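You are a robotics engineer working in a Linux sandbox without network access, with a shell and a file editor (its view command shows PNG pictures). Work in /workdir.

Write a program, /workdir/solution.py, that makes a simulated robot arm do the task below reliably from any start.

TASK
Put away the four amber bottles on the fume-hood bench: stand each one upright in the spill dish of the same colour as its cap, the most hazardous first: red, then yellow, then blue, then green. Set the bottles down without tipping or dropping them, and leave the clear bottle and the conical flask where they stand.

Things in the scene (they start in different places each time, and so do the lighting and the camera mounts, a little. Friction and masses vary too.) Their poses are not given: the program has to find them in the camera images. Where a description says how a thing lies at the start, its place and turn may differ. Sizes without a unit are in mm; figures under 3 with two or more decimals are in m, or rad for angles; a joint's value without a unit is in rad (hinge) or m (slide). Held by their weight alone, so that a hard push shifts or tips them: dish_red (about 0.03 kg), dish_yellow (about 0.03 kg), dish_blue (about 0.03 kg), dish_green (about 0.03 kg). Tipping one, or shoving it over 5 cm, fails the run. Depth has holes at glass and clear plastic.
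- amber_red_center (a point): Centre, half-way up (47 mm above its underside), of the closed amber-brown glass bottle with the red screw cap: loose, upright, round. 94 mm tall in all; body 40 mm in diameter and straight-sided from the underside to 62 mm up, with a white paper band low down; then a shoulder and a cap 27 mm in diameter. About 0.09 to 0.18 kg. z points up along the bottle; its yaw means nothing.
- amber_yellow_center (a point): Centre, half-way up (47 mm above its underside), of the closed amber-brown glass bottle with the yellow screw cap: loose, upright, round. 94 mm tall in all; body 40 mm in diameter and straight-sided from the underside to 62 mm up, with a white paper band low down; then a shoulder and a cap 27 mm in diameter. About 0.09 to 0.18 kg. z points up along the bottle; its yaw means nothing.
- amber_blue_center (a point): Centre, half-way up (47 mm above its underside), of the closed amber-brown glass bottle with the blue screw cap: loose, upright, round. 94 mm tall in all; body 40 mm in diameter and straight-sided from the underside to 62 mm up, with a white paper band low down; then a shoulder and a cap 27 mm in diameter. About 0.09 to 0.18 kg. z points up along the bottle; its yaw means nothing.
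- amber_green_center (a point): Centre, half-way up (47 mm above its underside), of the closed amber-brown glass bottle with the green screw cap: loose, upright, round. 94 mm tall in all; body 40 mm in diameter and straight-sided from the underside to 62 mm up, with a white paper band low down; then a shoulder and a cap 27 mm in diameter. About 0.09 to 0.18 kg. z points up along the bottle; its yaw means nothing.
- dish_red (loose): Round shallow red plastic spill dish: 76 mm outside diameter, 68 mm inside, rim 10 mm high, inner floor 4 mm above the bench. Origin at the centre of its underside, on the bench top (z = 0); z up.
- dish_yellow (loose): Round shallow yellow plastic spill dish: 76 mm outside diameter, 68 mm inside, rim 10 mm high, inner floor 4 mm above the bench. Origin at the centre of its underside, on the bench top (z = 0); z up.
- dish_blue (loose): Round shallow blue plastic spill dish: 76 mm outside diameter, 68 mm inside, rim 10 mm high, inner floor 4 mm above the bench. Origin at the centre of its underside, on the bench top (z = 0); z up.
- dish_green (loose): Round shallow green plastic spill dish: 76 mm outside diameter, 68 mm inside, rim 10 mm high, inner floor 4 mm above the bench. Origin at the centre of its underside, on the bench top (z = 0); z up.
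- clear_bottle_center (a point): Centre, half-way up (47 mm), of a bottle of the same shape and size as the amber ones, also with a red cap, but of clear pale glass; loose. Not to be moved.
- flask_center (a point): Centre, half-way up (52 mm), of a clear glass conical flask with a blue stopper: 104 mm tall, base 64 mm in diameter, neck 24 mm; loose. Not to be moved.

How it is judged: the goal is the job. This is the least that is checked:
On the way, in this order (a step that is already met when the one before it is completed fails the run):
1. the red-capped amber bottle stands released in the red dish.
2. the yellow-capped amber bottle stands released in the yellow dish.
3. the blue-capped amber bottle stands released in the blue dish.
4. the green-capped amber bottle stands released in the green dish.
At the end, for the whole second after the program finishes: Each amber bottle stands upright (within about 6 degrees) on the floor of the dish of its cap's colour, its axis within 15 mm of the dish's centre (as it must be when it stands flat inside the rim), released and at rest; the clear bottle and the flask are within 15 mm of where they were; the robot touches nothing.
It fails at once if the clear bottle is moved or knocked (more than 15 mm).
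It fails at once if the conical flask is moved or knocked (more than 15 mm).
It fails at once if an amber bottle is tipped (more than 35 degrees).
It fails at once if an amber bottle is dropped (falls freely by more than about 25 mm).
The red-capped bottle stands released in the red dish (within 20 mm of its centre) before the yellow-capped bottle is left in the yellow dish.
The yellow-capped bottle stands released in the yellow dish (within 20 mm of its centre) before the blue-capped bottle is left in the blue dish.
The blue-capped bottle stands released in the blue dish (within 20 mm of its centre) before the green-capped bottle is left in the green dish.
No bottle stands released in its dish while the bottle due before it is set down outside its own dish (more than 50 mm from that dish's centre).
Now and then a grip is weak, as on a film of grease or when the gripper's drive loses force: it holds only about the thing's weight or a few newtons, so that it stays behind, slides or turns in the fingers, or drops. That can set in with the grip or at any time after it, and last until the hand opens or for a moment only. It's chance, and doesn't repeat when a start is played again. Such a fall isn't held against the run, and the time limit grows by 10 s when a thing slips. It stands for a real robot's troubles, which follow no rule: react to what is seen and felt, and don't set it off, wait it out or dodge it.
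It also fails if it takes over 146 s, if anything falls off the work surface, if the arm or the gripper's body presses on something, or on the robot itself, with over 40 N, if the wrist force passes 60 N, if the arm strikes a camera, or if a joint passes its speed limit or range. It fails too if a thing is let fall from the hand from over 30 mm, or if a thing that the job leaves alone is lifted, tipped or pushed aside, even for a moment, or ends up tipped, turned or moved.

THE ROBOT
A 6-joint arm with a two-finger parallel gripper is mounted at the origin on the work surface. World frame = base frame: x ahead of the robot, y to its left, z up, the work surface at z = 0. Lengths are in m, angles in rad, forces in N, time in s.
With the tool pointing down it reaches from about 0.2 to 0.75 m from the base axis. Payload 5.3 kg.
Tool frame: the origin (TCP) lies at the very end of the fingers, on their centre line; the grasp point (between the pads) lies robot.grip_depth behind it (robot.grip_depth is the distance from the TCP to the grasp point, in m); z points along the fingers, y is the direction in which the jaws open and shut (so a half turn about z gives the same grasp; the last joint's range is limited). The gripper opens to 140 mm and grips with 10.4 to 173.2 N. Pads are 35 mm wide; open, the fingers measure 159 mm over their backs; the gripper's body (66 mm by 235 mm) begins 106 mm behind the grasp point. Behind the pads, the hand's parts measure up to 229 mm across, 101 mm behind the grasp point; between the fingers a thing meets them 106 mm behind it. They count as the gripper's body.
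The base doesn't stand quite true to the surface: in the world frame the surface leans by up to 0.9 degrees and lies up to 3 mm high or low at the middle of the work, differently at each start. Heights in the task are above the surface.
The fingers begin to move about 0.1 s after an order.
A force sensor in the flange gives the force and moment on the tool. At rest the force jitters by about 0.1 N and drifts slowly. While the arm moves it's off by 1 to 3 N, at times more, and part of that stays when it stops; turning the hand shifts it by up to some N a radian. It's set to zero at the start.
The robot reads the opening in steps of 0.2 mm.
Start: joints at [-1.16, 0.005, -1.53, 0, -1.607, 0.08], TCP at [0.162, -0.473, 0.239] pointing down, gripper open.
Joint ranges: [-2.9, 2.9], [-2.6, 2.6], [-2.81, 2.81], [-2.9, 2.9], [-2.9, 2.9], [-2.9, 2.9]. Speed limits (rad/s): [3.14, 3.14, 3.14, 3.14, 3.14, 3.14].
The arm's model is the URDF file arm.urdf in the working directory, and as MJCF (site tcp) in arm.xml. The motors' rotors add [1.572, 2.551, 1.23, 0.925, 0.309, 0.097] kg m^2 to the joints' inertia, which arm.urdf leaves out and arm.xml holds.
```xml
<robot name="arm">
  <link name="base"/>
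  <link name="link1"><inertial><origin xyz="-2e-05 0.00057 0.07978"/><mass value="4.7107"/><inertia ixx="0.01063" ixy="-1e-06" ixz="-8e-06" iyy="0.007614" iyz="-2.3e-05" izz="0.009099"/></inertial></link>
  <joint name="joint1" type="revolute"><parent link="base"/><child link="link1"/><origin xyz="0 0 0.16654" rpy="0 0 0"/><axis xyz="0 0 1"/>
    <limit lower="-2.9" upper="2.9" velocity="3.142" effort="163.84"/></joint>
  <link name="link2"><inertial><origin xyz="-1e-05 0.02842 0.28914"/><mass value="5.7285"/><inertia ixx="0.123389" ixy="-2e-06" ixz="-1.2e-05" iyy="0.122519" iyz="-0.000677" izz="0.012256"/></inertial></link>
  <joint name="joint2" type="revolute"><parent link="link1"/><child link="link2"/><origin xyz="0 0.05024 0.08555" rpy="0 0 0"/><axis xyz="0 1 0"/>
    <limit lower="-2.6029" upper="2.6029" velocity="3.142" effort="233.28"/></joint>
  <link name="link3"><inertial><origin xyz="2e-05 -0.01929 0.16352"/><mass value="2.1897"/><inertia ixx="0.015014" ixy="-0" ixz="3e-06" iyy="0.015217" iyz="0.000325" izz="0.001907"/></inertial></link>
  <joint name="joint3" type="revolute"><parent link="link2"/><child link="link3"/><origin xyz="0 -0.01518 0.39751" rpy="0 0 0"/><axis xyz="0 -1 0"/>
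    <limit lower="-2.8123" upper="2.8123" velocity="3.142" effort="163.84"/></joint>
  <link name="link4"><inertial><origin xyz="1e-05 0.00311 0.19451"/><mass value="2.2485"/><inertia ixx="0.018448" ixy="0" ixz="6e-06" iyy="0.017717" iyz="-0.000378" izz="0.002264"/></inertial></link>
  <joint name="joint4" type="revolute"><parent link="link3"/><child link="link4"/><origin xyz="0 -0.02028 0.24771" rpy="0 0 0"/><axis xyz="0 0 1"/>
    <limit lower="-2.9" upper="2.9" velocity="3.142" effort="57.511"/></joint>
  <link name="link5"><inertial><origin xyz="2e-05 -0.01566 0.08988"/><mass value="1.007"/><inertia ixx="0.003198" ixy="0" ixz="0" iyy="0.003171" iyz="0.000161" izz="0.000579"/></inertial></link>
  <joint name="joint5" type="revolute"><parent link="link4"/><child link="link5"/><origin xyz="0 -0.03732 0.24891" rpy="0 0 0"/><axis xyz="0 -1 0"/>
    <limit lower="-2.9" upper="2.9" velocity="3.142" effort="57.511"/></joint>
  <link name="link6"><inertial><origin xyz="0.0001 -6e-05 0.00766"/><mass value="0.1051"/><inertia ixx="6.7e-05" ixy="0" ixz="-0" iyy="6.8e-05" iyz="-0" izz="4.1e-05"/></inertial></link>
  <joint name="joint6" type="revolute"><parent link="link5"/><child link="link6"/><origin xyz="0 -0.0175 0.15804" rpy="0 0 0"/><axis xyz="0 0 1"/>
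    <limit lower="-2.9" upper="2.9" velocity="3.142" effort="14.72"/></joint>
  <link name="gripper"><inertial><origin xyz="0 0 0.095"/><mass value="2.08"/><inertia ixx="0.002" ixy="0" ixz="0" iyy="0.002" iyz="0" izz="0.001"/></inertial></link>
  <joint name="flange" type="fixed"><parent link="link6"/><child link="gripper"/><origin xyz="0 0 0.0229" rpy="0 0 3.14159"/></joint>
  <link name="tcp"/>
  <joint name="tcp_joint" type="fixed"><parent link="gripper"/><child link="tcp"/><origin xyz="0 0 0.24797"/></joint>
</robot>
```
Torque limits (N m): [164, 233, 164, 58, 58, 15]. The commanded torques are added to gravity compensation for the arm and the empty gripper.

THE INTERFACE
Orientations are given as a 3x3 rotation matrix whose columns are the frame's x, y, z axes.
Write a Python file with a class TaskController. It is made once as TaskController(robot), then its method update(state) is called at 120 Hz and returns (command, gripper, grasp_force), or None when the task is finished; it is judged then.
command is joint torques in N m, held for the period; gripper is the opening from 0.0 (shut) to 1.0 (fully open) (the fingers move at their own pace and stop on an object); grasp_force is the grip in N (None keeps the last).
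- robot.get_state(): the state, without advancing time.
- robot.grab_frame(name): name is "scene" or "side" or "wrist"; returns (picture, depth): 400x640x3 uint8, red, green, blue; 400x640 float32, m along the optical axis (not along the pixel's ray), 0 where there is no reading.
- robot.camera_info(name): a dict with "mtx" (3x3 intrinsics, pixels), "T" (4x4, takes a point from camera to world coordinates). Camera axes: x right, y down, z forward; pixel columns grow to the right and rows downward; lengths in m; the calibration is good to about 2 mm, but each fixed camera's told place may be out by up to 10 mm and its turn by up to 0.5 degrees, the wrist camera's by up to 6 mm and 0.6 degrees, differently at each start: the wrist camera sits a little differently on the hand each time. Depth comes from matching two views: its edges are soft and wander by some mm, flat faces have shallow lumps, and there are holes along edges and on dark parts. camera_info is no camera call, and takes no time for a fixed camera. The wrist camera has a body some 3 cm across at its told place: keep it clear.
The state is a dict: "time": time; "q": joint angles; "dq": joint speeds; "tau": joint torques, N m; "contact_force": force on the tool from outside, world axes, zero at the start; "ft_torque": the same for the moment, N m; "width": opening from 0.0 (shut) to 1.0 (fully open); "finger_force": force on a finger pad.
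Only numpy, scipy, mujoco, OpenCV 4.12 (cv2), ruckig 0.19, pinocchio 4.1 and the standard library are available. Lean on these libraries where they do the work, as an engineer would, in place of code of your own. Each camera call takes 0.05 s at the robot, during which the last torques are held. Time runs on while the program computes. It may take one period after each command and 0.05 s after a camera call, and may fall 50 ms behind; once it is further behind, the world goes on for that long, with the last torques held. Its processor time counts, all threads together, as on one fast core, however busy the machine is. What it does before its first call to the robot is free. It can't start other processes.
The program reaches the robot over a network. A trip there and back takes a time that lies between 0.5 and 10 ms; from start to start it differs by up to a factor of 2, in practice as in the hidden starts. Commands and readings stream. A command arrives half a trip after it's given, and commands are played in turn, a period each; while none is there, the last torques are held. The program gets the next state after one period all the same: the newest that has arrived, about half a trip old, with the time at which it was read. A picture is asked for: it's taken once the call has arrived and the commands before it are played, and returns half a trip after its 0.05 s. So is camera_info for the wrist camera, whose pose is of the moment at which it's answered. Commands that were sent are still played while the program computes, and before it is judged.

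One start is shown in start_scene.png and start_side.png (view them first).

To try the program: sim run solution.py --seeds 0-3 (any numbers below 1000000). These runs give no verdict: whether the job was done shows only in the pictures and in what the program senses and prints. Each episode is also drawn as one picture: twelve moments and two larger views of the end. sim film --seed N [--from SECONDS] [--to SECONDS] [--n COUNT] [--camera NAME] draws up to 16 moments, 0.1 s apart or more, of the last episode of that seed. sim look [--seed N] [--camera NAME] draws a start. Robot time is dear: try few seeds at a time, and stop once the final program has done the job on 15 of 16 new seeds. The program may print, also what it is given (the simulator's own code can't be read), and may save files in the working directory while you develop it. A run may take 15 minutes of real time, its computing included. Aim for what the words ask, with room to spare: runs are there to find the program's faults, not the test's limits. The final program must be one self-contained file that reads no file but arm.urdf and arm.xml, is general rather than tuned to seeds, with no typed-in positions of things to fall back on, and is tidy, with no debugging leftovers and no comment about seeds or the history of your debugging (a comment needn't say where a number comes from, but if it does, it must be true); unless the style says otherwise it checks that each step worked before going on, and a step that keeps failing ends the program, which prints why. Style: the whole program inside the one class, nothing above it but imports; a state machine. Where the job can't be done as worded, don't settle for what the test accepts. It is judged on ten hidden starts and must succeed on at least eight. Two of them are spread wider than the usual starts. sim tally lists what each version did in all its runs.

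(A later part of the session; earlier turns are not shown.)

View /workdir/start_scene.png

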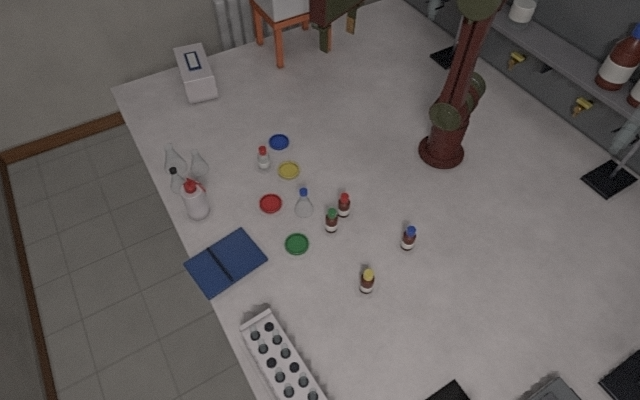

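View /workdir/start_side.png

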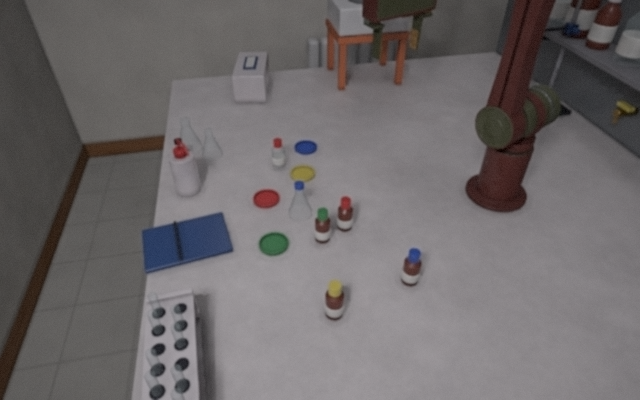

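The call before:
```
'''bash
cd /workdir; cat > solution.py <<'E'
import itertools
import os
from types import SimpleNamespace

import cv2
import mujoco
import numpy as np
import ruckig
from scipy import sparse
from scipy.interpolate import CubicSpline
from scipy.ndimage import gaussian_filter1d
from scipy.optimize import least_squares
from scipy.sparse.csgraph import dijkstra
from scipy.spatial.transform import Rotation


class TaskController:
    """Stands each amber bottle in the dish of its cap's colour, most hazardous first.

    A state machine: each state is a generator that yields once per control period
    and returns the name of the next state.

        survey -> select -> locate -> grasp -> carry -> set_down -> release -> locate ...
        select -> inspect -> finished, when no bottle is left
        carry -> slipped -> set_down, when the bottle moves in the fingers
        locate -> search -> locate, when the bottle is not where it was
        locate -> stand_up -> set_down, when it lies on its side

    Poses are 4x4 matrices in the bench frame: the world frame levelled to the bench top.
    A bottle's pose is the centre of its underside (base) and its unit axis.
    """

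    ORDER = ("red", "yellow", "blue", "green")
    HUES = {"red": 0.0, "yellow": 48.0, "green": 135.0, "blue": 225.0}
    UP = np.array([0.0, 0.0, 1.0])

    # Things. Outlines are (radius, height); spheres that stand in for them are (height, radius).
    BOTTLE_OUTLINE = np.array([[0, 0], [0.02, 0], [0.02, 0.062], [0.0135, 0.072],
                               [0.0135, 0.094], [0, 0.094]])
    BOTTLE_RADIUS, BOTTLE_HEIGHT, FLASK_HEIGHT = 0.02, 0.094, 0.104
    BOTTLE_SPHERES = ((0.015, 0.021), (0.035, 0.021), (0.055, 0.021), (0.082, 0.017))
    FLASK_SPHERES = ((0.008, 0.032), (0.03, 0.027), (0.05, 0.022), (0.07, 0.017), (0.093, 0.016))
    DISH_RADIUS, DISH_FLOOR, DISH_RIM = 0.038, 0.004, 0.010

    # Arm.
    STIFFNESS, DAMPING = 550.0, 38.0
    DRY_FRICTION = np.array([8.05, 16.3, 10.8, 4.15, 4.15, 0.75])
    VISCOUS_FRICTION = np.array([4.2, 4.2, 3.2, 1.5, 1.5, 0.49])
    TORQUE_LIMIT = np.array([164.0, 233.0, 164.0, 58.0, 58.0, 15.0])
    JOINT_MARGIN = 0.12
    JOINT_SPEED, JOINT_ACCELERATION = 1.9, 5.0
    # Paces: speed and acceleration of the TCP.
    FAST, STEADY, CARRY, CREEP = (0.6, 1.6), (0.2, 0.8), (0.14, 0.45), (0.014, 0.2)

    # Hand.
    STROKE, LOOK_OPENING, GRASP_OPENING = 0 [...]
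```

```text
0.022 [('fN', array([ 0.0291, -0.7335], dtype=float32)), ('fN', array([ 0.3634, -0.4277], dtype=float32)), ('dy', array([ 0.5729, -0.3026])), ('dg', array([ 0.4555, -0.255 ]))]
0.023 [('fN', array([ 0.3709, -0.4234], dtype=float32)), ('dr', array([ 0.5336, -0.1306])), ('dy', array([ 0.576 , -0.3008])), ('dg', array([ 0.4615, -0.2536]))]
0.041 [('cN', array([ 0.3681, -0.4127], dtype=float32)), ('br', array([ 0.5324, -0.0132])), ('cN', array([0.4893, 0.1169], dtype=float32)), ('dy', array([ 0.5767, -0.3007])), ('dg', array([ 0.4597, -0.2505]))]
0.05 [('br', array([ 0.5293, -0.0129])), ('cN', array([0.4876, 0.1205], dtype=float32)), ('bb', array([0.4246, 0.2875])), ('dr', array([ 0.5293, -0.1281]))]
0.045 [('br', array([ 0.5328, -0.0137])), ('dr', array([ 0.5318, -0.1283])), ('dy', array([ 0.5779, -0.301 ])), ('dg', array([ 0.4607, -0.2508]))]
the bottles and dishes cannot be told apart
[ 0.0914  0.018  -0.2078] [-0.0019 -0.0105  0.9999  0.001 ]
0.02 [('db', array([ 0.4162, -0.2865]))]
0.038 [('cN', array([ 0.4127, -0.1647], dtype=float32)), ('by', array([0.4831, 0.2266])), ('dy', array([ 0.4588, -0.0016])), ('db', array([ 0.4152, -0.296 ])), ('dg', array([ 0.5604, -0.3615]))]
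0.031 [('cN', array([ 0.4163, -0.159 ], dtype=float32)), ('bb', array([0.388 , 0.2579])), ('dy', array([ 0.4608, -0.0011])), ('db', array([ 0.4179, -0.2953])), ('dg', array([ 0.5632, -0.3604]))]
0.044 [('bb', array([0.3898, 0.2625])), ('by', array([0.4881, 0.2301])), ('br', array([0.4846, 0.326 ])), ('dy', array([0.4641, 0.0013]))]
0.036 [('cN', array([ 0.4161, -0.1606], dtype=float32)), ('bb', array([0.3862, 0.2582])), ('dy', array([ 0.4612, -0.0011])), ('db', array([ 0.4177, -0.2965]))]
the bottles and dishes cannot be told apart
[ 0.0895  0.0235 -0.2079] [ 0.0123  0.001   0.9999 -0.0058]
0.021 [('fN', array([ 0.0301, -0.7376], dtype=float32)), ('dy', array([ 0.5162, -0.3409])), ('db', array([ 0.365 , -0.3504]))]
0.026 [('dr', array([ 0.4379, -0.1378])), ('dy', array([ 0.5158, -0.3416])), ('db', array([ 0.3631, -0.3512])), ('dg', array([0.4141, 0.1405]))]
0.034 [('by', array([0.5074, 0.0248])), ('dr', array([ 0.4391, -0.1365])), ('dy', array([ 0.5173, -0.3435])), ('db', array([ 0.3642, -0.3515])), ('dg', array([0.415, 0.141]))]
0.072 [('by', array([0.5082, 0.0242])), ('bb', array([0.5525, 0.0909])), ('fN', array([0.4166, 0.2531], dtype=float32)), ('bg', array([0.5017, 0.2677])), ('dg', array([0.4164, 0.1416]))]
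0.043 [('fN', array([0.416 , 0.2514], dtype=float32)), ('by', array([0.5055, 0.0249])), ('dr', array([ 0.4389, -0.1361])), ('dy', array([ 0.5154, -0.3377])), ('db', array([ 0.3643, -0.3472])), ('dg', array([0.4148, 0.1416]))]
the bottles and dishes cannot be told apart
[ 0.0867  0.0175 -0.2078] [-0.0143 -0.0044  0.9999  0.0068]
[-0.5265  0.0811 -1.4135 -0.113  -1.5523  0.9714] -1.4999999999999998
[ 0.0807 -0.0933 -1.6016  0.0032 -1.6187  1.5809] -1.4999999999999998
[ 0.0877 -0.1875 -1.6981 -0.0333 -1.218   0.0936] 0.0
[ 0.668   0.073  -1.3928  0.1053 -1.5606 -0.8281] 1.5
[ 0.0807 -0.0933 -1.6016  0.0032 -1.6187 -1.4191] 1.5
[-0.386  -0.1295 -1.5695 -0.0371 -1.2927  0.1189] -0.5
[-0.5209 -0.4667 -1.8157 -0.1762 -1.547   0.6638] -1.2000000000000002
[ 0.1401 -0.5778 -1.8817 -0.0255 -1.6249  0.1364] 0.0
[ 0.8278 -0.4935 -1.8254  0.1366 -1.4234 -0.3682] 1.1999999999999993
[ 0.5931 -0.1127 -1.5511 -0.0418 -1.2906  0.0956] 0.5
```

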